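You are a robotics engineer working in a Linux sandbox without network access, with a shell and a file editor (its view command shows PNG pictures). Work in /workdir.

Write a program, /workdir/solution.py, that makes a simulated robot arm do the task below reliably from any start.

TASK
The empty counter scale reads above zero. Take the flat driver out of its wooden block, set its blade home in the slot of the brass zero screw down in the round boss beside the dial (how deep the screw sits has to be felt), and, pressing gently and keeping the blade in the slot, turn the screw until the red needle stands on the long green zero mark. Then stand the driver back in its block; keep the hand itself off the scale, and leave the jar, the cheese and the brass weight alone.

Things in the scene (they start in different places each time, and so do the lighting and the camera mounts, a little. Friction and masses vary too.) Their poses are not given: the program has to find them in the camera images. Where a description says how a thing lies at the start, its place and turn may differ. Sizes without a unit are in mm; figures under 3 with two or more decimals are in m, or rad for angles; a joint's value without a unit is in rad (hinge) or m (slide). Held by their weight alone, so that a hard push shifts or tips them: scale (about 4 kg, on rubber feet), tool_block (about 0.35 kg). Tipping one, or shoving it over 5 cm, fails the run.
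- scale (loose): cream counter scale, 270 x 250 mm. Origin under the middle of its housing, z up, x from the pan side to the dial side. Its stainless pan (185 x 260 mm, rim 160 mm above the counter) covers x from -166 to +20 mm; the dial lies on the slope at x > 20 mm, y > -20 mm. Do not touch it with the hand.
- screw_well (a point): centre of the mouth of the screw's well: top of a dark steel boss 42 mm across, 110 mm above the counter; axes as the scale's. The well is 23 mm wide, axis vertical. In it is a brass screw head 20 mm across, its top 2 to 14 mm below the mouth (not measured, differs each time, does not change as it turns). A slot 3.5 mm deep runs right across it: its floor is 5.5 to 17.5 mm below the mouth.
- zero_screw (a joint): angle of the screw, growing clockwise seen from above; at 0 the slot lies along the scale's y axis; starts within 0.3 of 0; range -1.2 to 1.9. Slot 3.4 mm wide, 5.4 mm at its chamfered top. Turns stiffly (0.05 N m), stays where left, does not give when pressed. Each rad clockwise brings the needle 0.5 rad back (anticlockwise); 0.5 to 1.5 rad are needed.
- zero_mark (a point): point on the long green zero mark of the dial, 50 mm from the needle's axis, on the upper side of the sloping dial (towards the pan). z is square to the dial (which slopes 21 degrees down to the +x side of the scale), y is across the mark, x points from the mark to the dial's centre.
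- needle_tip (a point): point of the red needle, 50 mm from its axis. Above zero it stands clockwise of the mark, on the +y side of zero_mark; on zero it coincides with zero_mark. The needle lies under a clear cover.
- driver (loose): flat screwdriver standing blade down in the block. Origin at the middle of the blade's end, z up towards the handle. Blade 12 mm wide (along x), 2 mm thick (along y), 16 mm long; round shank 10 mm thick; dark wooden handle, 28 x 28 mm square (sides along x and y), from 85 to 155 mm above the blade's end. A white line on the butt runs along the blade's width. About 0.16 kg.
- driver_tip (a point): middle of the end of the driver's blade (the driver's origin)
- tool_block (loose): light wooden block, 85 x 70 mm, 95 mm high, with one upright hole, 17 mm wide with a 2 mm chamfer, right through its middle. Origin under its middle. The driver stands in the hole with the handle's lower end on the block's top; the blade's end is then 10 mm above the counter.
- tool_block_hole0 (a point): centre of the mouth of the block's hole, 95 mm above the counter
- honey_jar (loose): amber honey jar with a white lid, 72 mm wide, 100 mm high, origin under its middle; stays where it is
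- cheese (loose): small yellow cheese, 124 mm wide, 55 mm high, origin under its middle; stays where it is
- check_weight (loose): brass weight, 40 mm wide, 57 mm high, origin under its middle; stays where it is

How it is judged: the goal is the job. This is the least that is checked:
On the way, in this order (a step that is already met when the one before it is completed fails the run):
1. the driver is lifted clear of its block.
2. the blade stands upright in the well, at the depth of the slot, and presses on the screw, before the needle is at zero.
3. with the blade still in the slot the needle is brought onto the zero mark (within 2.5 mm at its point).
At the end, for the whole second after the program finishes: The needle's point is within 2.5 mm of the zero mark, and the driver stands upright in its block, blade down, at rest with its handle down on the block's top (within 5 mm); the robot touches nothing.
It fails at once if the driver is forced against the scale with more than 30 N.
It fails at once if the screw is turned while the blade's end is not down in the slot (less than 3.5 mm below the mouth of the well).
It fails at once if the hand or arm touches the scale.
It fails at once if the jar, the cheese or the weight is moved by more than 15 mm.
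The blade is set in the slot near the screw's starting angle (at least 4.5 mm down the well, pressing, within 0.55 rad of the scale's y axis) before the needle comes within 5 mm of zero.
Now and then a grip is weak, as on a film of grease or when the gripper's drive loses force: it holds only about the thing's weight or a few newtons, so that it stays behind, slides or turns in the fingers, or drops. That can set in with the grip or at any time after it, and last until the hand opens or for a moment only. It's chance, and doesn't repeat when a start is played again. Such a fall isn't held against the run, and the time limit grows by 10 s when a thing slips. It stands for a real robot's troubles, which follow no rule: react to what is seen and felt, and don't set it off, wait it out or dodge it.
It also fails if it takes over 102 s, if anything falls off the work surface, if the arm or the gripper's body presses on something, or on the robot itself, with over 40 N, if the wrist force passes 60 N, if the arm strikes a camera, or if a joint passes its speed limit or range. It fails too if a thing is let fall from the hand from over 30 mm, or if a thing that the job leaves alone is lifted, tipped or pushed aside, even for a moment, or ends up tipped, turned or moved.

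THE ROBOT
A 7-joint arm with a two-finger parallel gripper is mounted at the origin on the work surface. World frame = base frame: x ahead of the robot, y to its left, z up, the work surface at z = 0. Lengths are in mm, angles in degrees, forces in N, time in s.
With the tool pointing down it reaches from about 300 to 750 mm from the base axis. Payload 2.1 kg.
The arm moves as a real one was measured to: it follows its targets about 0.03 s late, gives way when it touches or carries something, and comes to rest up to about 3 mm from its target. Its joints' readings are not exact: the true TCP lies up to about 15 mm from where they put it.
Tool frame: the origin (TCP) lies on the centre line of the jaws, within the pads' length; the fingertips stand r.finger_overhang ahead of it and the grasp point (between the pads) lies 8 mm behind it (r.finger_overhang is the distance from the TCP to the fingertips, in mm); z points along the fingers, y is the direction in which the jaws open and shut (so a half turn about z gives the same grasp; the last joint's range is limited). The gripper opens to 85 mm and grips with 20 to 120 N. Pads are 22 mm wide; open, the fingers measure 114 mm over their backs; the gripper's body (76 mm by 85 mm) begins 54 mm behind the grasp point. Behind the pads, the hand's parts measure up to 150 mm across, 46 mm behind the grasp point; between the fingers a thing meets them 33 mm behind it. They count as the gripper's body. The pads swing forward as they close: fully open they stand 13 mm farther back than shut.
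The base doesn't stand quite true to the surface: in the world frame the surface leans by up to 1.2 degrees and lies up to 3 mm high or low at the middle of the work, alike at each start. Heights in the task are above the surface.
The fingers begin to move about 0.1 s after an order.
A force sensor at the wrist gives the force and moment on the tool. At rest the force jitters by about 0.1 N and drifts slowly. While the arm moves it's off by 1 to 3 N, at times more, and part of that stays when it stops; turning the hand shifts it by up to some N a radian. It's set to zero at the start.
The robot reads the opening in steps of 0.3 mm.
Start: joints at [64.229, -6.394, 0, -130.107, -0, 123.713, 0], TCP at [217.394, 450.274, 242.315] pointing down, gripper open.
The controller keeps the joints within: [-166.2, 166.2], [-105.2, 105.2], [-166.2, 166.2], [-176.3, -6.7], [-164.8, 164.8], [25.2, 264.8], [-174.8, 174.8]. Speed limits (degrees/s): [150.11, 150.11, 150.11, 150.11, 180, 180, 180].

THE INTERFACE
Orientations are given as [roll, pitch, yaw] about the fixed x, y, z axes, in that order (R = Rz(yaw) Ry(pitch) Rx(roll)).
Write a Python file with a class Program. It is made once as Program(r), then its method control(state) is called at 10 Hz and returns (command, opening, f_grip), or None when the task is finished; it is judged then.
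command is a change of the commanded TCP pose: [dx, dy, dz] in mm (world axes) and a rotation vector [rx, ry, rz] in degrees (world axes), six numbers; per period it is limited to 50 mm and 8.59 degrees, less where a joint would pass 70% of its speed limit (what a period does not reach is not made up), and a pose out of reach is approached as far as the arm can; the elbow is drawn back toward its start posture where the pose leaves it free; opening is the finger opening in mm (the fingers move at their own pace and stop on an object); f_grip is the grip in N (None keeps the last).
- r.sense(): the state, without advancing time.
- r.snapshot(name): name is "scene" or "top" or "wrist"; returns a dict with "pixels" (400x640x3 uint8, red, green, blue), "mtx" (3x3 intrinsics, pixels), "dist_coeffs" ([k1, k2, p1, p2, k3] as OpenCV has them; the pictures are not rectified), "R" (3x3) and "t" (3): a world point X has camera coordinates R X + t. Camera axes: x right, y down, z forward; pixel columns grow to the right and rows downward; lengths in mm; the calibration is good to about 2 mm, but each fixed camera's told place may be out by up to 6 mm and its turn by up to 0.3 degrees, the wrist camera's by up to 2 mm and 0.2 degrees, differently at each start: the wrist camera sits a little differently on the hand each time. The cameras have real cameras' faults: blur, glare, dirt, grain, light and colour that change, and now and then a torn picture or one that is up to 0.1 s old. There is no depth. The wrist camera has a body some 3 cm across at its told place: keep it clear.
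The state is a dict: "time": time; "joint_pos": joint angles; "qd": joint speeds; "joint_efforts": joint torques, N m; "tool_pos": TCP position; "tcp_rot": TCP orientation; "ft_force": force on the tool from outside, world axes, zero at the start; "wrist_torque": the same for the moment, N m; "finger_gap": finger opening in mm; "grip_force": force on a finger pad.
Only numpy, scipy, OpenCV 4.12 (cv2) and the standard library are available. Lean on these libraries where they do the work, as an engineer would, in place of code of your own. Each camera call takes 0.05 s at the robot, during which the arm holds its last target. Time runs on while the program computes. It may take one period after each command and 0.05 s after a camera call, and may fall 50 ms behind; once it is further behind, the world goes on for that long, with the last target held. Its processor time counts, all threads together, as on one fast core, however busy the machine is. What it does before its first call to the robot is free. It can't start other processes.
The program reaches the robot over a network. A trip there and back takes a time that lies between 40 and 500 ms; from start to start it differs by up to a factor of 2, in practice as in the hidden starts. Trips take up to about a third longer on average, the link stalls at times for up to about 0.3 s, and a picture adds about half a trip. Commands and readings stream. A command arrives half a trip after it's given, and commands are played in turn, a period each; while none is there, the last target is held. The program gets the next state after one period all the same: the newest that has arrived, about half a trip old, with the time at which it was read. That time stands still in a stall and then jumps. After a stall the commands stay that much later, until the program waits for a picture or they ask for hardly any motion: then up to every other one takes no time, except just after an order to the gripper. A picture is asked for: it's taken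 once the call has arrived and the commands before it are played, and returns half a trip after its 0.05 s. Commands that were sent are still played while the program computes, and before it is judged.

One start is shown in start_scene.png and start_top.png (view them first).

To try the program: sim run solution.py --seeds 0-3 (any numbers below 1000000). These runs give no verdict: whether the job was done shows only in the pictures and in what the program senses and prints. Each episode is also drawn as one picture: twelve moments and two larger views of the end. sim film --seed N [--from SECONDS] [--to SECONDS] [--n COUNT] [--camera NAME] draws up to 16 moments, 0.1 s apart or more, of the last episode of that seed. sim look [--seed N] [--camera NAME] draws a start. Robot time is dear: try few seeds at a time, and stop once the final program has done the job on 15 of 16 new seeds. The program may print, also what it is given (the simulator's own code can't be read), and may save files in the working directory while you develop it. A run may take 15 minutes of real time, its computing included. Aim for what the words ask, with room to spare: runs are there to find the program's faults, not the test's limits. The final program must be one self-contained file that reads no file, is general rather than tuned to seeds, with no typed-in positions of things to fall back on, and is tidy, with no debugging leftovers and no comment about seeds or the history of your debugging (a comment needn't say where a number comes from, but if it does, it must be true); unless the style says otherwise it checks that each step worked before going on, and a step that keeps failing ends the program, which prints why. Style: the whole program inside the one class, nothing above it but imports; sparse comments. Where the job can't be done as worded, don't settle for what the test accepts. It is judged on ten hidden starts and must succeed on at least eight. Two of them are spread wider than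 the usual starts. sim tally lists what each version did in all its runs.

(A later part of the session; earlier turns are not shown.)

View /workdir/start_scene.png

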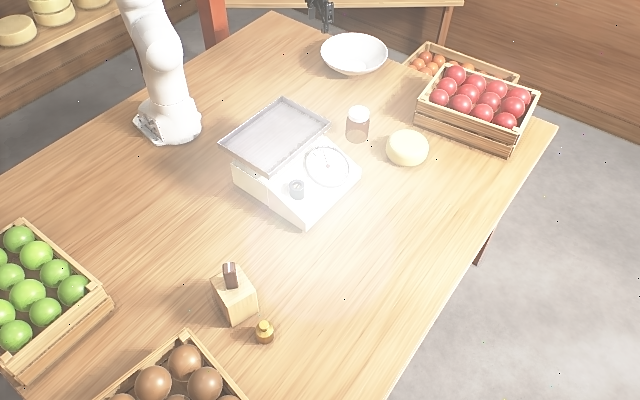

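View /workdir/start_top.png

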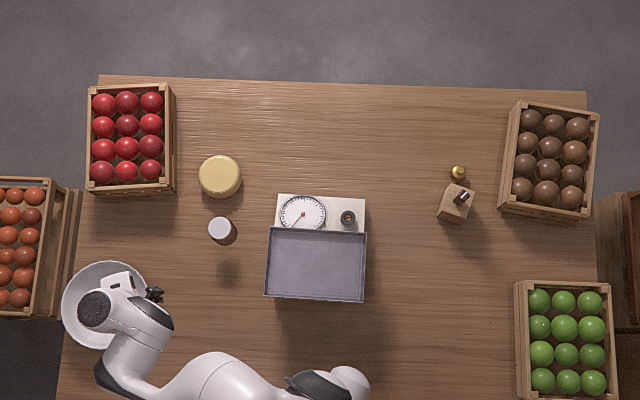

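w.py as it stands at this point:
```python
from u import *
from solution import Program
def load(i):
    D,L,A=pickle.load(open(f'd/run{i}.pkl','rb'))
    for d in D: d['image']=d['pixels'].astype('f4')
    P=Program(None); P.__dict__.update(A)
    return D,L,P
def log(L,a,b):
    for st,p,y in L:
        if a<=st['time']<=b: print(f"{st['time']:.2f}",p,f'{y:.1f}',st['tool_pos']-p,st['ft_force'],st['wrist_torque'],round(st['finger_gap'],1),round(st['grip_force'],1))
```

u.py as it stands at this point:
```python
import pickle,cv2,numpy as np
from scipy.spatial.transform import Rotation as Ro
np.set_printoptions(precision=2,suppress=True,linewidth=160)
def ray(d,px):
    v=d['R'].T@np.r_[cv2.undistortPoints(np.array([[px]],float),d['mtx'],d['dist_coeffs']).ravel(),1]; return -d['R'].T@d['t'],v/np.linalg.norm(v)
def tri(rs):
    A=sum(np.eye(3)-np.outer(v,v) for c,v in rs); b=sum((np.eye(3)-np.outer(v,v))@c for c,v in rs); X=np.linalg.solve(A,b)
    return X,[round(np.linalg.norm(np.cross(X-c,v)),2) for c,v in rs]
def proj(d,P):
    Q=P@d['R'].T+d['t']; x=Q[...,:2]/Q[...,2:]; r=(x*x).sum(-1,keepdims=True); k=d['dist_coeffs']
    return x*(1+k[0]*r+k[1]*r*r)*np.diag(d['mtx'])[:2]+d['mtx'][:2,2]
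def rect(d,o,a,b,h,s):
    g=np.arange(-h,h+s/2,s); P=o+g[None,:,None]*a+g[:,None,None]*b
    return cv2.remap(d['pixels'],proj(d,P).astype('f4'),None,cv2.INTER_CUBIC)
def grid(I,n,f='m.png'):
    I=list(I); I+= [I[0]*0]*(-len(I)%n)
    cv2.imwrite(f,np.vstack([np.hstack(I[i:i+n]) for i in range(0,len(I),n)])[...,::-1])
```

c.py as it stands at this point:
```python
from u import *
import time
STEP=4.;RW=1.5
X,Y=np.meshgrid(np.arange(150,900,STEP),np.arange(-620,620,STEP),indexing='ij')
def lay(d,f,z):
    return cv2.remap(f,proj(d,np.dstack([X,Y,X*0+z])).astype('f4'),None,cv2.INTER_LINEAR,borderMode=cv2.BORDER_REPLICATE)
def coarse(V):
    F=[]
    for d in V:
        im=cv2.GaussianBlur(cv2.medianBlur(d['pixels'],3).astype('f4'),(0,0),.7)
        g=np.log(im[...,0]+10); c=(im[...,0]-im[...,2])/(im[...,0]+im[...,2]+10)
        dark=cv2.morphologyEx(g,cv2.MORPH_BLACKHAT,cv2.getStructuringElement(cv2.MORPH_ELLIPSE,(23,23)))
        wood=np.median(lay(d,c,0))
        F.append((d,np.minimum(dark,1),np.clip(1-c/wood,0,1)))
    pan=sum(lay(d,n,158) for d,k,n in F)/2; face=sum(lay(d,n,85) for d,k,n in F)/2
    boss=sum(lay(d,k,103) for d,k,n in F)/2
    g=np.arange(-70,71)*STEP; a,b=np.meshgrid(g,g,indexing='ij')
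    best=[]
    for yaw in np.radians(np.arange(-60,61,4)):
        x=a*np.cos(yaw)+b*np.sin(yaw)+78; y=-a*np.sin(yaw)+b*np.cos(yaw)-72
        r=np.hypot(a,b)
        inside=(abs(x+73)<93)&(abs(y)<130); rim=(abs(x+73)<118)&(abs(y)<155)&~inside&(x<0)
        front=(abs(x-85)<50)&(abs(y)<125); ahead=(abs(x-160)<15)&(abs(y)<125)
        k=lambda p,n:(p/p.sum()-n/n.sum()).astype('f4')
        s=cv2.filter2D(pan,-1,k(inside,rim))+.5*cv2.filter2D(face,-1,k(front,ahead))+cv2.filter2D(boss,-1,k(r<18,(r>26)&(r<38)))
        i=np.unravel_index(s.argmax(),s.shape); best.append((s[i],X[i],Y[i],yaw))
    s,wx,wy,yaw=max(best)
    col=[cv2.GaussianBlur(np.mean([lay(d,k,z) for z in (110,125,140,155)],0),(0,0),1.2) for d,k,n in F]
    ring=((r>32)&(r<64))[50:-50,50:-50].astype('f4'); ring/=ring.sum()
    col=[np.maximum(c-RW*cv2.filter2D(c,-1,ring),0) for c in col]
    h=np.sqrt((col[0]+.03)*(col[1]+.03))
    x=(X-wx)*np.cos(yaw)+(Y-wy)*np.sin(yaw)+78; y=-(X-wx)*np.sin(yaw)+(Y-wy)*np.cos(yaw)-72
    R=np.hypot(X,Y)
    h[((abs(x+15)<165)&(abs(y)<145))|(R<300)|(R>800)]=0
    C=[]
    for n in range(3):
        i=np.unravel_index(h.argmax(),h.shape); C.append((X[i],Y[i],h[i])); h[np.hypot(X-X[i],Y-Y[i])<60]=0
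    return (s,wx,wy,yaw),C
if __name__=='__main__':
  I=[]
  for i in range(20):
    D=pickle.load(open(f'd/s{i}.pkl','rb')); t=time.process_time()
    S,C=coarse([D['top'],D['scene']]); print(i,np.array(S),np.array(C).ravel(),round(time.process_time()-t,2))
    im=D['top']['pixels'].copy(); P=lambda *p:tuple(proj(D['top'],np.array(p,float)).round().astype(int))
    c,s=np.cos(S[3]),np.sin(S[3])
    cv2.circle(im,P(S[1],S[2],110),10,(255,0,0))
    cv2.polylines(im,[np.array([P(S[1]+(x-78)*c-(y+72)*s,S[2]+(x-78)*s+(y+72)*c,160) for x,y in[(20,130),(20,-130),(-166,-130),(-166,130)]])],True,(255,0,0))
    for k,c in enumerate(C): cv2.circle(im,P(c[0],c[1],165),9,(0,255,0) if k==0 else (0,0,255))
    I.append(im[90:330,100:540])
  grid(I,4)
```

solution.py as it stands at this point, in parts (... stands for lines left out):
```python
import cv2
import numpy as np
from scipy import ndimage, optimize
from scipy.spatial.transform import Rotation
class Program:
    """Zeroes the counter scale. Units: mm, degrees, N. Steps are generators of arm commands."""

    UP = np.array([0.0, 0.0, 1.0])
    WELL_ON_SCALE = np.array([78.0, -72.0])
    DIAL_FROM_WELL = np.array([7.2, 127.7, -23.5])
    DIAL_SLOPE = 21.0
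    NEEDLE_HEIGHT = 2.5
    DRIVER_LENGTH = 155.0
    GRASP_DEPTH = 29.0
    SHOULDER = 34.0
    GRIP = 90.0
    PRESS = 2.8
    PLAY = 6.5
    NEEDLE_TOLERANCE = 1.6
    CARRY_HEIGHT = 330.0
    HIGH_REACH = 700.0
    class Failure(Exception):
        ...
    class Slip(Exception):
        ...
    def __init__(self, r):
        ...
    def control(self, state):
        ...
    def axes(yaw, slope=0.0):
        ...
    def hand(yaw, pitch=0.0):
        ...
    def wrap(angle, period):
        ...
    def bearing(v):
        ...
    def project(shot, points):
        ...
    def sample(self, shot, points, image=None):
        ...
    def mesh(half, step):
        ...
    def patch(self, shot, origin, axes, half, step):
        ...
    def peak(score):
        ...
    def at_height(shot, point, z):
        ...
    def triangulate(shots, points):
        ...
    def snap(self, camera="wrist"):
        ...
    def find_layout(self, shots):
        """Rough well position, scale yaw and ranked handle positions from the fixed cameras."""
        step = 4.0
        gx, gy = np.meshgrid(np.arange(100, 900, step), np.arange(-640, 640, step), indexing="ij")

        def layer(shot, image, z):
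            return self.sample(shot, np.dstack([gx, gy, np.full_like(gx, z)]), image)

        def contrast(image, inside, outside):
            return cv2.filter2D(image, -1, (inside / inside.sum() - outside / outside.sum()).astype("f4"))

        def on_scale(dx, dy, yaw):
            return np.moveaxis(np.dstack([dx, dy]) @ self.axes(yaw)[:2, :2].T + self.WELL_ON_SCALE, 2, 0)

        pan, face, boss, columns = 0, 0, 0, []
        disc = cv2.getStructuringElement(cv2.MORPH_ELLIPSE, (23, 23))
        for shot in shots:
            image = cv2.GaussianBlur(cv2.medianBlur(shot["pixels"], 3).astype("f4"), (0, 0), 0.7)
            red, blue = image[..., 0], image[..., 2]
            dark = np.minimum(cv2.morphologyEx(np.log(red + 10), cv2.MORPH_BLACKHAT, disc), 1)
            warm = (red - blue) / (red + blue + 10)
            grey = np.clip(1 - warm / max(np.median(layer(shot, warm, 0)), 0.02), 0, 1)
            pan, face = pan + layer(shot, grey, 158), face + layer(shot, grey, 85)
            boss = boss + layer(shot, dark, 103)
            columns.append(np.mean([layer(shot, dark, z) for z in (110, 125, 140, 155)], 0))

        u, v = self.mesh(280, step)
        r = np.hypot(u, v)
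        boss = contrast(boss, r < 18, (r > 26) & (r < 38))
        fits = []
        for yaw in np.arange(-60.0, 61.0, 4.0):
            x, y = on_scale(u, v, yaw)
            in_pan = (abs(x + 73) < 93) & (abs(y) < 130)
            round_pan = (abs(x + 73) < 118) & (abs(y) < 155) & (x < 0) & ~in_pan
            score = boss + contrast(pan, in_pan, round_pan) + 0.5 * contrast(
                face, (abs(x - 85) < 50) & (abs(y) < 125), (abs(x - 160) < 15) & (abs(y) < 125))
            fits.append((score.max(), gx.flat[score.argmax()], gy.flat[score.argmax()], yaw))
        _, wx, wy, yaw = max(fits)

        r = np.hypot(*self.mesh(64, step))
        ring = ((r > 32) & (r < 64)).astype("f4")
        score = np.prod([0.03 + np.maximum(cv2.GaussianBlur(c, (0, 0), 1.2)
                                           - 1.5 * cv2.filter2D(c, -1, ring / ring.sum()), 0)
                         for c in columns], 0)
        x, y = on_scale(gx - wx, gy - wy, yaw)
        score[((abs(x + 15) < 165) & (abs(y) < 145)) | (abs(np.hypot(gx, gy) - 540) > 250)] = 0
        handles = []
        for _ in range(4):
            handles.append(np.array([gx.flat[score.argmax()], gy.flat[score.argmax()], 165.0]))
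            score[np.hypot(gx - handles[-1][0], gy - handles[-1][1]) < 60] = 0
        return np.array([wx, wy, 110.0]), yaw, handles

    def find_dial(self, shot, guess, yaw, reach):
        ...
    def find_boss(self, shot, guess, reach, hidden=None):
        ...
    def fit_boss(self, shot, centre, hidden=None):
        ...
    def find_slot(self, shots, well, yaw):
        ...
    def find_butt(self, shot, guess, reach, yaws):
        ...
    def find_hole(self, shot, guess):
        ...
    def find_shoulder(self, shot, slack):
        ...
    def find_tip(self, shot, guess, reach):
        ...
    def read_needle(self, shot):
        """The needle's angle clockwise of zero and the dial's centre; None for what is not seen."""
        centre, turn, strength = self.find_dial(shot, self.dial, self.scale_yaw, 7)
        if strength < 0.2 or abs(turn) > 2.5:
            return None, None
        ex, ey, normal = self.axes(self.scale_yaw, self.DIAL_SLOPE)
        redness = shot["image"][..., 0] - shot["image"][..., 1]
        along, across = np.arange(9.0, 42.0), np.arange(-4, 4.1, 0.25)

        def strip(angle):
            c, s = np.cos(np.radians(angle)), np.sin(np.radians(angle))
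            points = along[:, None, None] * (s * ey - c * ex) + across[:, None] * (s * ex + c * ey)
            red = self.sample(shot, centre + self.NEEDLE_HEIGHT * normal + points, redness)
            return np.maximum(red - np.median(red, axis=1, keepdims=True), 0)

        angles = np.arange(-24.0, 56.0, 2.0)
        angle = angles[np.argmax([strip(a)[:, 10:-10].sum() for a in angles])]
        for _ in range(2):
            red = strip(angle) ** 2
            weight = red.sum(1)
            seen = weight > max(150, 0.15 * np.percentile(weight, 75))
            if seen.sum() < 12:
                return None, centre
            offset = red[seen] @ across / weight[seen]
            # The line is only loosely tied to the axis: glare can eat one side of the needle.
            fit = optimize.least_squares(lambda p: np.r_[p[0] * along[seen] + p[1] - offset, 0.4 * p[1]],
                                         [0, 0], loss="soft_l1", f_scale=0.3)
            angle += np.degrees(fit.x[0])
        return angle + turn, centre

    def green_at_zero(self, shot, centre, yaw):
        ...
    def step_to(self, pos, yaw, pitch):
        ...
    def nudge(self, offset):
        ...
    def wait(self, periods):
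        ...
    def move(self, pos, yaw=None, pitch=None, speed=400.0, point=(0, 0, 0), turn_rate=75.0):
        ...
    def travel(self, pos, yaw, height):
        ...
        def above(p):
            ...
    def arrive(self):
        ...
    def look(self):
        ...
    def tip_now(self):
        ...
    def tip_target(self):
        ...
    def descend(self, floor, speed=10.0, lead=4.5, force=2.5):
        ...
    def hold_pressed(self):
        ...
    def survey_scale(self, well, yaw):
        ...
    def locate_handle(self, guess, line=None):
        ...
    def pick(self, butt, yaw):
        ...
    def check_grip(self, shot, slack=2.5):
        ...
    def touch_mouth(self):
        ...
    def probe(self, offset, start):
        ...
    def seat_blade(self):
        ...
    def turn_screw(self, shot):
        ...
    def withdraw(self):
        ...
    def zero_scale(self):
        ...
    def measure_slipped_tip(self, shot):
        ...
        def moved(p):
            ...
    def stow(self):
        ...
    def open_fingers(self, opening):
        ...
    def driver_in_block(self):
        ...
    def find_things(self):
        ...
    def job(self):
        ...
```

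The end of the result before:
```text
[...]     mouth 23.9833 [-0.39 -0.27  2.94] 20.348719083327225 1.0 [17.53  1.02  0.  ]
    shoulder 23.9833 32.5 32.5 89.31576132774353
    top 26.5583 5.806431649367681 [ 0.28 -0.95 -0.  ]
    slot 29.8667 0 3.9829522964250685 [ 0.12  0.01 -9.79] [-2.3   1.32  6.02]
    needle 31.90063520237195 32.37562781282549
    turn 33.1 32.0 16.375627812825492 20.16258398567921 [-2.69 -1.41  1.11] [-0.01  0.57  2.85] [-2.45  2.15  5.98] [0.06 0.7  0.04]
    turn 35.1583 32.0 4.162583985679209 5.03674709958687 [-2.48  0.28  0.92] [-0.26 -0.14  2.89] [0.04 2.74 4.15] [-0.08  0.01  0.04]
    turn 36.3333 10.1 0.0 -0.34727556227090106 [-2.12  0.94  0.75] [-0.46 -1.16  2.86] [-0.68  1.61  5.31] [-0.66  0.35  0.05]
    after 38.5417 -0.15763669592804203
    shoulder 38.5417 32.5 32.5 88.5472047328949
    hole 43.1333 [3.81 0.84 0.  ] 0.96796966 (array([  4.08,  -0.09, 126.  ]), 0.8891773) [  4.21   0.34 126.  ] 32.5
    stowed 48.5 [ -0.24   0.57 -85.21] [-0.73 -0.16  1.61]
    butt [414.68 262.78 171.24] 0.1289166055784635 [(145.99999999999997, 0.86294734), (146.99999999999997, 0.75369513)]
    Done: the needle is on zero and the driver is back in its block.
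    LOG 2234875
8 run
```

```bash
cd /workdir; cat > nd.py <<'E'
from w import *
import sys
I=[]
for i in sys.argv[1:]:
  D,L,P=load(i)
  for d in D[3:]:
    if d['name']!='wrist' or np.linalg.norm(d['tcp'][:2]-P.well[:2])>100: continue
    a,c=P.read_needle(d)
    _,turn,s=P.find_dial(d,P.dial,P.scale_yaw,7)
    ax=P.axes(P.scale_yaw,21); im=P.patch(d,P.dial if c is None else c,ax,62,.5).clip(0,255).astype('u1')
    cv2.putText(im,f"{i} t{d['st']['time']:.0f} {a if a is None else round(a,1)}",(50,165),0,.55,(0,0,255),1)
    cv2.putText(im,f"ph{turn:.1f} s{s:.2f} y{d['st']['tcp_rot'][2]:.0f}",(45,185),0,.5,(0,0,255),1)
    I.append(im)
grid(I,8)
E
python3 nd.py 2 7 6; python3 -c "
from w import *
D,L,P=load(6); log(L,11.5,14.5)
D,L,P=load(2)
for st,p,y in L:
  if 31<st['time']<35: print(st['time'],round(y,1),st['tcp_rot'],st['wrist_torque'])
"|cut -c1-150
```

View /workdir/m.png

```text
11.57 [499.53 325.54 145.91] 98.2 [ 0.72 -0.01 -0.5 ] [-0.8  -0.13 -0.48] [-0.04  0.01 -0.01] 47.9 0.0
11.64 [499.53 325.54 145.91] 98.2 [ 0.79  0.03 -0.55] [-0.91 -0.11  0.21] [-0.06  0.01 -0.01] 47.9 0.0
11.70 [499.53 325.54 145.91] 98.2 [ 0.84  0.07 -0.46] [-0.81 -0.03  0.34] [-0.05 -0.01 -0.03] 47.9 0.0
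11.88 [499.53 325.54 145.91] 98.2 [ 0.85  0.07 -0.46] [-0.88  0.    0.28] [-0.05  0.   -0.02] 47.9 0.0
11.97 [499.53 325.54 145.91] 98.2 [ 0.85  0.07 -0.46] [-1.02  0.03  0.27] [-0.05  0.02 -0.02] 47.9 0.0
12.05 [499.53 325.54 145.91] 98.2 [ 0.85  0.07 -0.46] [-0.93  0.09  0.1 ] [-0.05  0.01 -0.02] 38.4 0.0
12.18 [499.53 325.54 145.91] 98.2 [1.62 0.55 0.66] [-0.32  0.2  -0.09] [-0.02 -0.14 -0.02] 27.2 88.0
12.22 [499.53 325.54 145.91] 98.2 [1.39 0.41 0.4 ] [-0.7   0.11 -0.94] [-0.04 -0.05 -0.03] 27.2 88.0
12.36 [499.53 325.54 148.37] 98.2 [ 1.04  0.18 -2.48] [-0.28 -0.25 -0.95] [-0.07 -0.29 -0.02] 27.2 89.9
12.47 [499.53 325.54 155.17] 98.2 [ 1.04  0.18 -9.29] [-0.46  0.1   0.07] [ 0.02 -0.27 -0.02] 28.0 6.4
12.56 [499.53 325.54 165.44] 98.2 [  1.04   0.18 -19.56] [-0.33  0.06  0.  ] [ 0.01 -0.27 -0.02] 28.0 5.8
12.67 [499.53 325.54 178.32] 98.2 [  1.04   0.18 -32.43] [-0.36 -0.04 -0.01] [ 0.   -0.27 -0.01] 28.0 5.7
12.78 [499.53 325.54 192.93] 98.2 [  1.21   0.29 -46.8 ] [-0.71 -0.28 -0.45] [-0.05 -0.08 -0.02] 28.0 5.7
12.88 [499.53 325.54 208.41] 98.2 [  1.46   0.45 -59.54] [-1.78  0.44 -1.51] [-0.05  0.08 -0.02] 28.0 5.5
12.93 [499.53 325.54 223.89] 98.2 [  1.55   0.5  -70.52] [-0.98  0.21 -1.24] [-0.06  0.07 -0.01] 28.0 4.7
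13.02 [499.53 325.54 238.5 ] 98.2 [  1.7    0.6  -75.04] [-0.78  0.   -1.33] [-0.05  0.08 -0.01] 28.0 3.3
13.18 [499.53 325.54 251.38] 98.2 [  1.52   0.46 -65.1 ] [-0.74  0.4  -0.45] [-0.05  0.05 -0.02] 26.6 0.0
13.27 [499.53 325.54 251.38] 98.2 [  1.71   0.58 -51.49] [-1.2  -0.14 -0.86] [-0.04  0.03 -0.02] 12.0 0.0
13.37 [499.53 325.54 251.38] 98.2 [  1.77   0.61 -35.79] [-1.22 -0.14 -0.24] [-0.04  0.01 -0.01] 0.0 0.0
13.47 [499.53 325.54 251.38] 98.2 [  1.64   0.51 -18.88] [-1.69  0.09  0.02] [-0.05  0.03 -0.02] 0.0 0.0
13.57 [499.53 325.54 251.38] 98.2 [ 1.53  0.42 -6.02] [-1.16 -0.02  0.43] [-0.04  0.02 -0.01] 0.0 0.0
13.68 [499.53 325.54 251.38] 98.2 [1.25 0.23 4.04] [-0.77 -0.11  2.44] [-0.04 -0.   -0.02] 0.0 0.0
13.73 [499.53 325.54 251.38] 98.2 [ 0.86 -0.02  3.73] [-0.53  0.05  0.83] [-0.03 -0.   -0.01] 4.8 0.0
13.88 [499.53 325.54 251.38] 98.2 [ 0.57 -0.21 -0.99] [-0.76 -0.3  -0.36] [-0.05  0.01 -0.02] 25.8 0.0
13.97 [499.53 325.54 251.38] 98.2 [ 1.05  0.11 -0.65] [-1.12  0.01  0.05] [-0.05  0.01 -0.02] 40.9 0.0
14.06 [499.53 325.54 251.38] 98.2 [ 1.2   0.21 -0.42] [-0.93  0.02  0.14] [-0.04  0.   -0.02] 53.2 0.0
14.18 [499.53 325.54 251.38] 98.2 [ 1.2   0.21 -0.42] [-0.92  0.12 -0.02] [-0.04  0.02 -0.02] 59.9 0.0
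14.27 [499.53 325.54 251.38] 98.2 [ 1.2   0.21 -0.42] [-0.95  0.06  0.01] [-0.05  0.02 -0.02] 59.9 0.0
14.35 [499.53 325.54 247.38] 98.2 [1.2  0.21 3.58] [-0.88  0.07  0.19] [-0.04  0.01 -0.01] 59.9 0.0
14.46 [499.53 325.54 237.84] 98.2 [ 1.2   0.21 13.12] [-0.99  0.27  0.03] [-0.05  0.02 -0.01] 59.9 0.0
31.0083 -24.0 [179.88  -0.05 -23.99] [0.06 0.44 0.  ]
31.5083 -24.0 [179.87  -0.06 -23.99] [ 0.07  0.46 -0.01]
31.6417 -24.5 [179.87  -0.06 -23.99] [ 0.08  0.46 -0.01]
31.7167 -25.9 [179.87  -0.06 -23.99] [ 0.07  0.45 -0.  ]
31.8417 -28.0 [179.87  -0.06 -23.99] [ 0.08  0.45 -0.01]
31.9417 -30.8 [179.89  -0.05 -24.18] [ 0.08  0.44 -0.01]
31.9917 -34.0 [179.9   -0.05 -24.43] [ 0.11  0.43 -0.01]
32.1417 -37.6 [179.94  -0.06 -26.49] [0.04 0.18 0.  ]
32.225 -41.3 [179.96  -0.08 -28.39] [ 0.02  0.08 -0.01]
32.3083 -45.2 [179.97  -0.1  -30.71] [0.04 0.01 0.  ]
32.4417 -49.0 [-180.     -0.11  -35.09] [ 0.01 -0.06  0.  ]
32.475 -52.5 [-179.99   -0.11  -36.29] [ 0.01 -0.07  0.01]
32.6417 -55.8 [-179.97   -0.13  -42.51] [-0.02 -0.11  0.04]
32.7333 -58.5 [-179.95   -0.13  -46.03] [-0.01 -0.13  0.04]
32.8333 -60.6 [-179.94   -0.14  -49.76] [-0.01 -0.12  0.03]
32.9333 -62.0 [-179.93   -0.14  -53.25] [-0.   -0.04  0.05]
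33.0417 -62.5 [-179.93   -0.15  -56.6 ] [ 0.   -0.01  0.04]
33.1333 -62.5 [-179.92   -0.16  -58.97] [0.01 0.01 0.06]
33.2333 -62.5 [-179.92   -0.17  -60.93] [-0.02  0.05  0.05]
33.3417 -62.5 [-179.92   -0.17  -62.15] [-0.06  0.09  0.05]
33.4083 -62.5 [-179.92   -0.17  -62.41] [-0.06  0.07  0.04]
33.925 -62.5 [-179.92   -0.17  -62.46] [-0.06  0.08  0.04]
34.0167 -62.5 [-179.92   -0.17  -62.46] [-0.06  0.09  0.05]
34.125 -60.4 [-179.92   -0.17  -62.46] [-0.05  0.07  0.05]
34.675 -55.4 [-179.91   -0.15  -62.46] [-0.17  0.14  0.05]
34.7833 -49.4 [-179.91   -0.15  -62.46] [-0.17  0.14  0.05]
34.8917 -44.4 [-179.94   -0.19  -61.1 ] [-0.34  0.25  0.04]
34.9917 -42.3 [-179.99   -0.23  -56.85] [-0.27  0.07  0.01]
```

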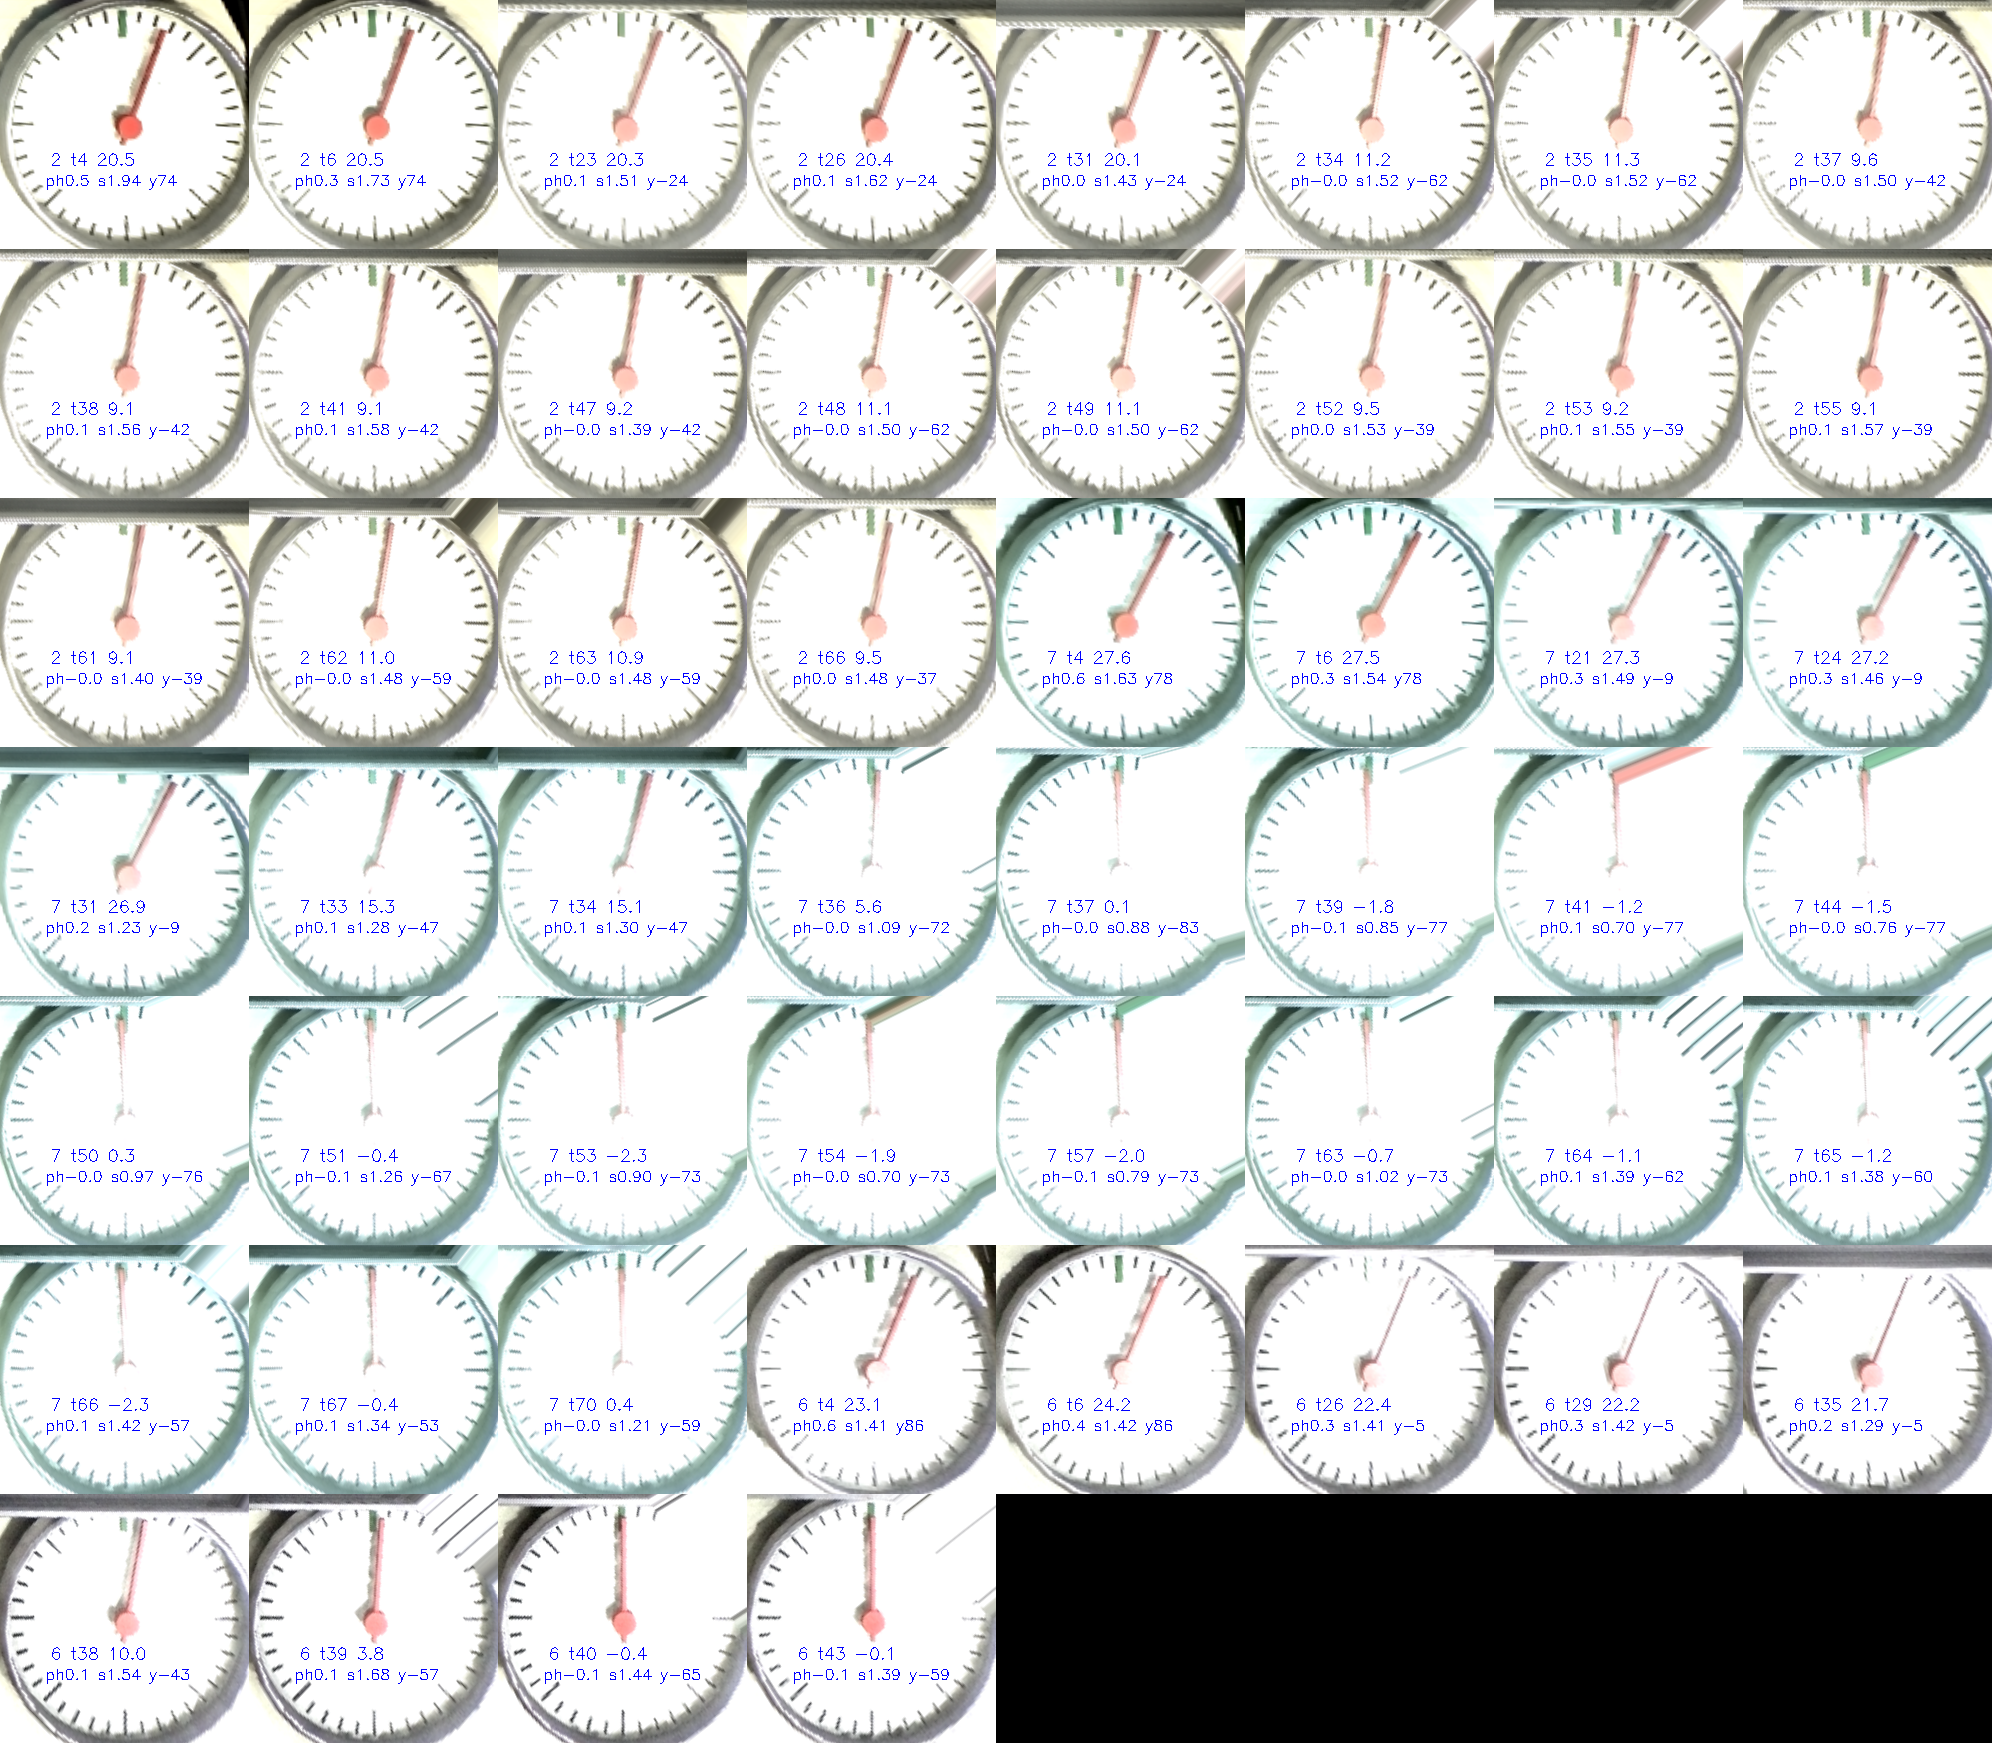

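```bash
cd /workdir; cat > nt.py <<'E'
from u import *
import itertools,sys
src=open('solution.py').read()
def mk(w,r1,h):
    ns={}; exec(src.replace('0.4 * p[1]',f'{w} * p[1]').replace('np.arange(9.0, 42.0)',f'np.arange(9.0, {r1})').replace('NEEDLE_HEIGHT = 2.5',f'NEEDLE_HEIGHT = {h}'),ns); return ns['Program']
from w import load
G=[]
for i in range(9):
  D,L,P=load(i); S=[d for d in D[3:] if d['name']=='wrist' and np.linalg.norm(d['tcp'][:2]-P.well[:2])<100]
  G.append((P,S[:5]))
  if i==2: G.append((P,S[5:]))
  elif i==7: G.append((P,S[8:13]))
  else: G.append((P,S[-2:]))
for w,r1,h in [(.4,42,2.5),(1.5,45,2.5),(10,45,2.5),(10,45,1.5),(10,45,3.3),(10,49,2.5)]:
  C=mk(w,r1,h); out=[]
  for P,S in G:
    Q=C(None); Q.__dict__.update({k:v for k,v in P.__dict__.items() if k!='steps'})
    out.append(np.array([Q.read_needle(d)[0] for d in S],float))
  print(w,r1,h,np.array([np.nanmax(o)-np.nanmin(o) for o in out]))
  if (w,r1,h) in [(10,45,2.5)]: [print('   ',o) for o in out]
E
python3 nt.py;python3 -c "
from w import *
D,L,P=load(5); log(L,40,42.5)"
```

```text
0.4 42 2.5 [ 1.12  0.   11.64  0.16  0.42  2.27  0.54  0.07  0.46  0.31  0.64  0.31  2.51  0.28  0.7   2.03  0.58  0.19]
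1.5 45 2.5 [ 0.94  0.   11.63  0.15  0.48  1.95  0.51  0.04  0.5   0.15  0.61  0.1   2.37  0.21  0.86  0.59  0.55  0.05]
10 45 2.5 [ 1.72  0.   11.9   0.18  0.75  0.49  0.54  0.02  0.97  0.22  0.76  0.09  2.62  0.32  0.92  0.13  0.66  0.03]
    [35.95 35.84 35.03 34.98 34.23]
    [-0.71   nan]
    [25.11 25.52 25.34 25.15 13.63]
    [0.31 0.12]
    [20.85 20.76 20.51 20.55 20.1 ]
    [8.94 9.01 9.07 9.21 9.24 8.87 8.75 8.77 9.18 9.19 9.19 8.85 8.89 8.89 9.1 ]
    [26.54 26.5  26.41 26.42 26.  ]
    [0.28 0.26]
    [28.89 28.57 28.41 28.3  27.93]
    [-0.84 -0.63]
    [18.8  18.74 18.72 18.54 18.03]
    [0.55 0.64]
    [23.39 22.51 21.4  21.23 20.77]
    [-0.92 -0.6 ]
    [28.24 27.96 28.04 28.02 27.32]
    [-2.84 -2.81 -2.74 -2.87 -2.78]
    [32.57 32.55 32.38 32.31 31.91]
    [-0.22 -0.19]
10 45 1.5 [ 1.45  0.   12.27  0.19  0.76  0.68  0.4   0.04  0.81  0.13  0.75  0.03  2.4   0.25  0.71  0.29  0.37  0.02]
10 45 3.3 [ 2.16  0.   11.59  0.19  0.94  0.49  0.92  0.    1.1   0.23  1.03  0.15  2.68  0.35  1.12  0.14  1.16  0.06]
10 49 2.5 [ 1.7   0.   11.85  0.21  0.69  0.38  0.48  0.01  0.9   0.16  0.75  0.07  2.6   0.29  0.9   0.21  0.65  0.03]
40.01 [438.85 286.24 179.03] 80.2 [-0.53  0.01 30.82] [-0.66 -0.11 -0.78] [-0.07 -0.01  0.01] 27.2 88.2
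40.12 [438.85 286.24 170.35] 80.2 [-0.53 -0.01 30.93] [ 0.44 -0.5  -1.57] [-0.06 -0.02  0.02] 27.2 88.2
40.19 [438.85 286.24 162.56] 80.2 [-0.43  0.03 32.21] [-0.   -0.29 -1.87] [-0.05 -0.02  0.  ] 27.2 88.2
40.30 [438.85 286.24 156.27] 80.2 [-0.42  0.02 29.17] [-0.32 -0.79 -1.87] [-0.05 -0.02  0.01] 27.2 88.2
40.38 [438.85 286.24 152.05] 80.2 [-0.5  -0.02 26.03] [-0.5  -0.79 -1.59] [-0.05  0.    0.02] 27.2 88.2
40.49 [438.85 286.24 150.51] 80.2 [-0.51 -0.03 17.99] [-0.15 -0.61 -2.02] [-0.07 -0.02  0.01] 27.2 88.2
40.59 [438.85 286.24 150.51] 80.2 [-0.43  0.02 10.11] [-0.13 -0.61 -1.87] [-0.06 -0.02  0.01] 27.2 88.2
40.70 [438.85 286.24 150.51] 80.2 [-0.33  0.08  3.62] [ 0.12  0.04 -1.85] [-0.06 -0.    0.  ] 27.2 88.2
40.81 [438.85 286.24 150.51] 80.2 [-0.25  0.13 -0.2 ] [-0.21 -0.52 -2.09] [-0.07 -0.01  0.01] 27.2 88.2
40.92 [438.85 286.24 149.01] 80.2 [-0.15  0.18  0.46] [-0.38 -0.44 -1.32] [-0.06  0.02  0.01] 27.2 88.2
41.01 [438.85 286.24 147.51] 80.2 [-0.1   0.22  2.  ] [-0.24 -0.57 -1.44] [-0.07  0.01  0.01] 27.2 88.2
41.11 [438.85 286.24 146.01] 80.2 [-0.09  0.21  3.5 ] [-0.38 -0.4  -1.47] [-0.07  0.02  0.02] 27.2 88.2
41.20 [438.85 286.24 145.01] 80.2 [-0.08  0.2   4.5 ] [-0.19 -0.42 -1.37] [-0.06 -0.    0.01] 27.2 88.2
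41.31 [438.85 286.24 144.49] 80.2 [-0.2  0.1  4.5] [-0.02 -0.5  -1.21] [-0.06 -0.01  0.02] 27.2 88.2
41.40 [438.85 286.24 142.99] 80.2 [-0.31  0.03  4.32] [-0.17 -0.19 -1.64] [-0.07  0.    0.01] 27.2 88.2
41.50 [438.85 286.24 141.49] 80.2 [-0.25  0.07  3.78] [ 0.07 -0.29 -1.99] [-0.06 -0.01  0.01] 27.2 88.2
41.57 [438.85 286.24 139.99] 80.2 [-0.16  0.11  4.49] [ 0.04 -0.45 -2.16] [-0.05 -0.03  0.02] 27.2 88.2
41.72 [438.85 286.24 139.57] 80.2 [-0.14  0.12  4.5 ] [-0.11 -0.26 -1.67] [-0.05 -0.02  0.  ] 27.2 88.2
41.80 [438.85 286.24 138.58] 80.2 [-0.25  0.06  4.5 ] [-0.09 -0.58 -1.63] [-0.05 -0.02  0.02] 27.2 88.2
41.88 [438.85 286.24 141.03] 80.2 [-0.29  0.03  0.5 ] [-3.55 -1.71 12.12] [-0.4   0.75  0.  ] 27.2 90.1
42.01 [438.85 286.24 141.03] 80.2 [0.09 0.32 0.53] [-0.87 -0.53  2.23] [-0.15  0.17 -0.  ] 27.2 88.6
42.11 [438.85 286.24 141.03] 80.2 [0.08 0.32 0.49] [-1.19 -0.69  3.64] [-0.22  0.26  0.01] 27.2 88.6
42.21 [438.85 286.24 141.03] 80.2 [0.08 0.33 0.47] [-1.52 -0.94  4.49] [-0.27  0.33 -0.01] 27.2 88.6
42.29 [438.85 286.24 141.03] 80.2 [0.15 0.36 0.54] [-0.93 -0.37  1.77] [-0.1   0.16  0.01] 27.2 88.7
42.38 [438.85 286.24 141.03] 80.2 [0.15 0.35 0.5 ] [-0.37 -0.47 -0.22] [-0.06  0.07  0.01] 29.4 0.0
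42.45 [438.85 286.24 141.03] 80.2 [0.2  0.25 0.47] [-0.28 -0.4   0.  ] [-0.06  0.01 -0.  ] 40.3 0.0
```

```bash
cd /workdir; cat > nt2.py <<'E'
from w import *
from scipy import ndimage
def rd(self,shot,mode,h=1.8,W=1.4):
        centre, turn, strength = self.find_dial(shot, self.dial, self.scale_yaw, 7)
        ex, ey, normal = self.axes(self.scale_yaw, self.DIAL_SLOPE)
        redness = shot["image"][..., 0] - shot["image"][..., 1]
        along, across = np.arange(14.0, 45.0), np.arange(-6, 6.1, 0.25)
        def strip(angle):
            c, s = np.cos(np.radians(angle)), np.sin(np.radians(angle))
            points = along[:, None, None] * (s * ey - c * ex) + across[:, None] * (s * ex + c * ey)
            red = self.sample(shot, centre + h * normal + points, redness)
            return np.maximum(red - np.median(red, axis=1, keepdims=True), 0)
        angles = np.arange(-24.0, 56.0, 2.0)
        angle = angles[np.argmax([strip(a)[:, 18:-18].sum() for a in angles])]
        for _ in range(3):
            red=strip(angle); w=red.max(1)*along; 
            prof=(w@red)/w.sum(); r=(w*red.max(1))@along/(w*red.max(1)).sum()
            hi=np.nonzero(prof>prof.max()/2)[0]; a,b=hi[0],hi[-1]
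            l=np.interp(prof.max()/2,prof[a-1:a+1],across[a-1:a+1]); u=np.interp(prof.max()/2,prof[b:b+2][::-1],across[b:b+2][::-1])
            angle+=np.degrees(((l+u)/2 if mode==0 else l+W)/r)
        return angle+turn,u-l,prof.max()
for i in range(9):
  D,L,P=load(i); S=[d for d in D[3:] if d['name']=='wrist' and np.linalg.norm(d['tcp'][:2]-P.well[:2])<100][:11]
  y=np.array([d['st']['tcp_rot'][2] for d in S]); print(i,'yaw',y)
  for m in (0,1):
    R=np.array([rd(P,d,m) for d in S]); k=(y<y[2]-20)
    print('   ',m,R[:,0],'  c',(R[:,0]-(y-y[2])/2)[k])
  print('    w',R[:,1],R[:,2].astype(int))
E
python3 nt2.py
```

```text
0 yaw [ 74.01  73.99  -9.22  -9.23  -9.22 -47.57 -47.58 -79.58 -88.94 -94.69 -88.15]
    0 [37.   36.55 35.98 36.07 35.5  23.09 22.97  6.64  2.04 -0.37  0.46]   c [42.26 42.15 41.82 41.9  42.37 39.93]
    1 [37.64 37.64 37.14 37.24 36.68 24.48 24.36  8.24  3.5   1.1   1.74]   c [43.66 43.54 43.42 43.37 43.84 41.21]
    w [2.07 1.5  1.38 1.41 1.43 1.08 1.07 0.95 0.92 0.92 1.06] [56 35 19 22 19 21 21 14 16 21 11]
1 yaw [101.96   6.54   6.43   6.43 -31.93 -31.93 -51.72 -58.6  -52.05]
    0 [26.38 26.51 26.53 26.32 14.5  14.49  4.08  0.8   0.58]   c [33.68 33.67 33.15 33.31 29.82]
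    1 [25.51 25.96 25.81 25.38 13.87 13.85  3.87  0.53  0.55]   c [33.05 33.03 32.95 33.04 29.78]
    w [3.75 3.41 3.6  3.89 3.51 3.54 3.04 3.11 2.83] [ 75  75  76  58  91  92  89 100  77]
2 yaw [ 73.98  74.01 -24.11 -24.03 -23.99 -62.46 -62.46 -42.49 -42.33 -42.34 -42.34]
    0 [21.34 21.05 20.77 20.92 20.58  9.19  9.2   9.07  9.22  9.35  9.04]   c [28.37 28.38]
    1 [20.5  20.37 19.97 20.12 19.84  8.35  8.35  8.19  8.34  8.58  8.34]   c [27.53 27.53]
    w [3.73 3.54 3.7  3.7  3.63 3.75 3.75 3.8  3.8  3.67 3.59] [49 55 40 46 40 40 39 45 48 48 46]
3 yaw [ 89.98  90.01  -0.07  -0.17  -0.17 -38.53 -38.53 -60.55 -66.92 -60.42]
    0 [27.05 26.79 26.81 26.91 26.55 14.48 14.46  3.37  0.55  0.54]   c [33.71 33.69 33.6  33.97 30.71]
    1 [26.11 25.93 25.91 26.02 25.65 13.75 13.73  3.24  0.5   0.54]   c [32.98 32.95 33.48 33.92 30.71]
    w [3.85 3.77 3.82 3.81 3.82 3.6  3.62 2.93 2.86 2.8 ] [ 70  89  74  71  71  94  94 106 107  98]
4 yaw [ 74.    74.01 -12.24 -12.25 -12.25 -50.6  -75.24 -83.6  -77.24]
    0 [29.43 28.91 28.86 28.86 28.56 15.83  3.77 -0.67 -0.43]   c [35.01 35.27 35.01 32.07]
    1 [28.56 28.17 28.1  28.11 27.78 15.21  3.53 -0.87 -0.4 ]   c [34.39 35.03 34.8  32.1 ]
    w [3.79 3.64 3.67 3.65 3.71 3.5  3.07 3.03 2.77] [54 66 50 50 52 58 53 55 58]
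5 yaw [ 81.95  82.02 -19.53 -19.43 -19.44 -57.08 -57.08 -69.51 -63.11]
    0 [19.61 19.38 19.51 19.35 18.89  7.03  7.04  0.89  0.98]   c [25.8  25.81 25.88 22.77]
    1 [18.73 18.87 18.93 18.75 18.19  6.88  6.9   0.64  0.75]   c [25.66 25.67 25.63 22.54]
    w [3.77 3.37 3.43 3.48 3.58 2.97 2.96 3.08 3.05] [106 121 111 119 118 127 127 130 114]
6 yaw [ 85.99  86.    -4.83  -4.81  -4.81 -43.28 -57.36 -65.06 -58.63]
    0 [24.09 23.25 22.36 22.24 21.9  10.19  3.6  -0.71 -0.62]   c [29.41 29.86 29.4  26.28]
    1 [23.5  22.92 23.43 23.25 22.82  9.9   3.1  -1.04 -1.1 ]   c [29.12 29.37 29.08 25.8 ]
    w [3.45 3.2  1.63 1.71 1.83 3.08 3.35 3.16 3.32] [45 52 20 24 27 47 58 63 60]
7 yaw [ 77.96  77.98  -9.01  -9.1   -9.03 -47.49 -47.49 -71.67 -82.99 -76.58 -76.59]
    0 [28.96 28.46 28.7  28.75 28.2  15.19 15.22  3.14 -2.53 -2.59 -2.34]   c [34.44 34.47 34.47 34.46 31.2  31.45]
    1 [28.38 28.07 28.39 28.33 27.84 15.07 15.12  3.21 -2.43 -2.41 -2.3 ]   c [34.32 34.36 34.54 34.56 31.38 31.49]
    w [3.46 3.25 3.16 3.29 3.22 2.95 2.94 2.7  2.67 2.57 2.76] [48 58 37 40 38 38 38 25 29 36 32]
8 yaw [ 93.99  94.    19.89  19.89  19.83 -18.58 -18.58 -50.58 -60.72 -54.17]
    0 [33.13 32.85 32.91 33.   32.95 20.48 20.54  5.08  0.05  0.09]   c [39.72 39.77 40.32 40.36 37.12]
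    1 [32.42 32.18 32.18 32.34 32.43 19.77 19.82  5.13  0.36  0.42]   c [39.   39.05 40.37 40.67 37.45]
    w [3.59 3.55 3.6  3.53 3.38 3.61 3.61 2.75 2.46 2.43] [65 84 63 57 63 74 74 88 89 83]
```

```bash
cd /workdir; cat > ct.py <<'E'
from w import *
src=open('solution.py').read().replace("handles.append(np.array([gx.flat[score.argmax()], gy.flat[score.argmax()], 165.0]))","handles.append(np.array([gx.flat[score.argmax()], gy.flat[score.argmax()], score.max()]))")
def run(name,s):
    ns={}; exec(s,ns); P=ns['Program'](None); out=[]
    for i in range(20):
        D=pickle.load(open(f'd/s{i}.pkl','rb')); H=np.array(P.find_layout([D['top'],D['scene']])[2])
        if name=='base': T.append(H[0])
        k=np.linalg.norm(H[:,:2]-T[i][:2],axis=1)<20
        out.append(H[k,2].max(initial=0)/H[~k,2].max())
    print(name,np.sort(out))
T=[]
run('base',src)
run('ring2.2',src.replace('- 1.5 * cv2.filter2D','- 2.2 * cv2.filter2D'))
run('wide',src.replace('self.mesh(64, step)','self.mesh(96, step)').replace('(r < 64)','(r < 96)').replace('- 1.5 * cv2.filter2D','- 2.2 * cv2.filter2D'))
run('min',src.replace('np.mean([layer(shot, dark, z) for z in (110, 125, 140, 155)], 0)','np.mean(np.sqrt([layer(shot, dark, z) for z in (110, 125, 140, 155)]), 0) ** 2').replace('- 1.5 * cv2.filter2D','- 2.2 * cv2.filter2D'))
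run('blur',src.replace('(0, 0), 1.2)','(0, 0), 2.0)').replace('- 1.5 * cv2.filter2D','- 1.5 * cv2.filter2D'))
rng=np.random.default_rng(0);Q=[]
for i in range(9):
  D,L,P=load(i)
  for d in D[3:7]:
    for k in range(8):
      g=np.r_[d['eye'][:2]+rng.uniform(-90,90,2),165]
      if np.linalg.norm(g[:2]-P.hole[:2])>70: Q.append(P.find_butt(d,g,30,np.arange(0,180,8.))[2])
print(len(Q),np.percentile(Q,[10,50,75,90,100]))
E
python3 ct.py
```

```text
base [1.02 1.46 1.54 1.57 1.79 2.   2.3  2.58 3.04 3.11 3.33 3.38 3.42 3.82 4.1  4.43 5.33 5.35 8.16 9.67]
ring2.2 [ 0.55  1.79  1.96  1.97  2.4   2.47  2.95  5.5   5.61  6.29  6.71  8.29  9.04  9.3  11.31 11.59 11.8  12.39 13.9  23.73]
wide [ 0.35  1.04  1.59  1.63  1.82  1.87  3.19  3.31  3.78  4.68  4.68  5.01  5.33  5.69  6.84  7.56  7.56 10.46 12.6  12.87]
min [ 0.76  1.58  1.75  1.89  2.13  2.35  3.6   4.84  4.86  5.21  5.26  6.59  7.4   8.36  8.95  8.99 10.07 11.42 12.43 14.61]
blur [ 0.51  1.22  1.74  1.87  2.02  2.06  3.18  3.54  3.97  4.41  4.69  5.06  5.21  5.34  5.39  5.72  6.13  6.58  8.22 14.46]
219 [0.32 0.41 0.48 0.53 0.66]
```

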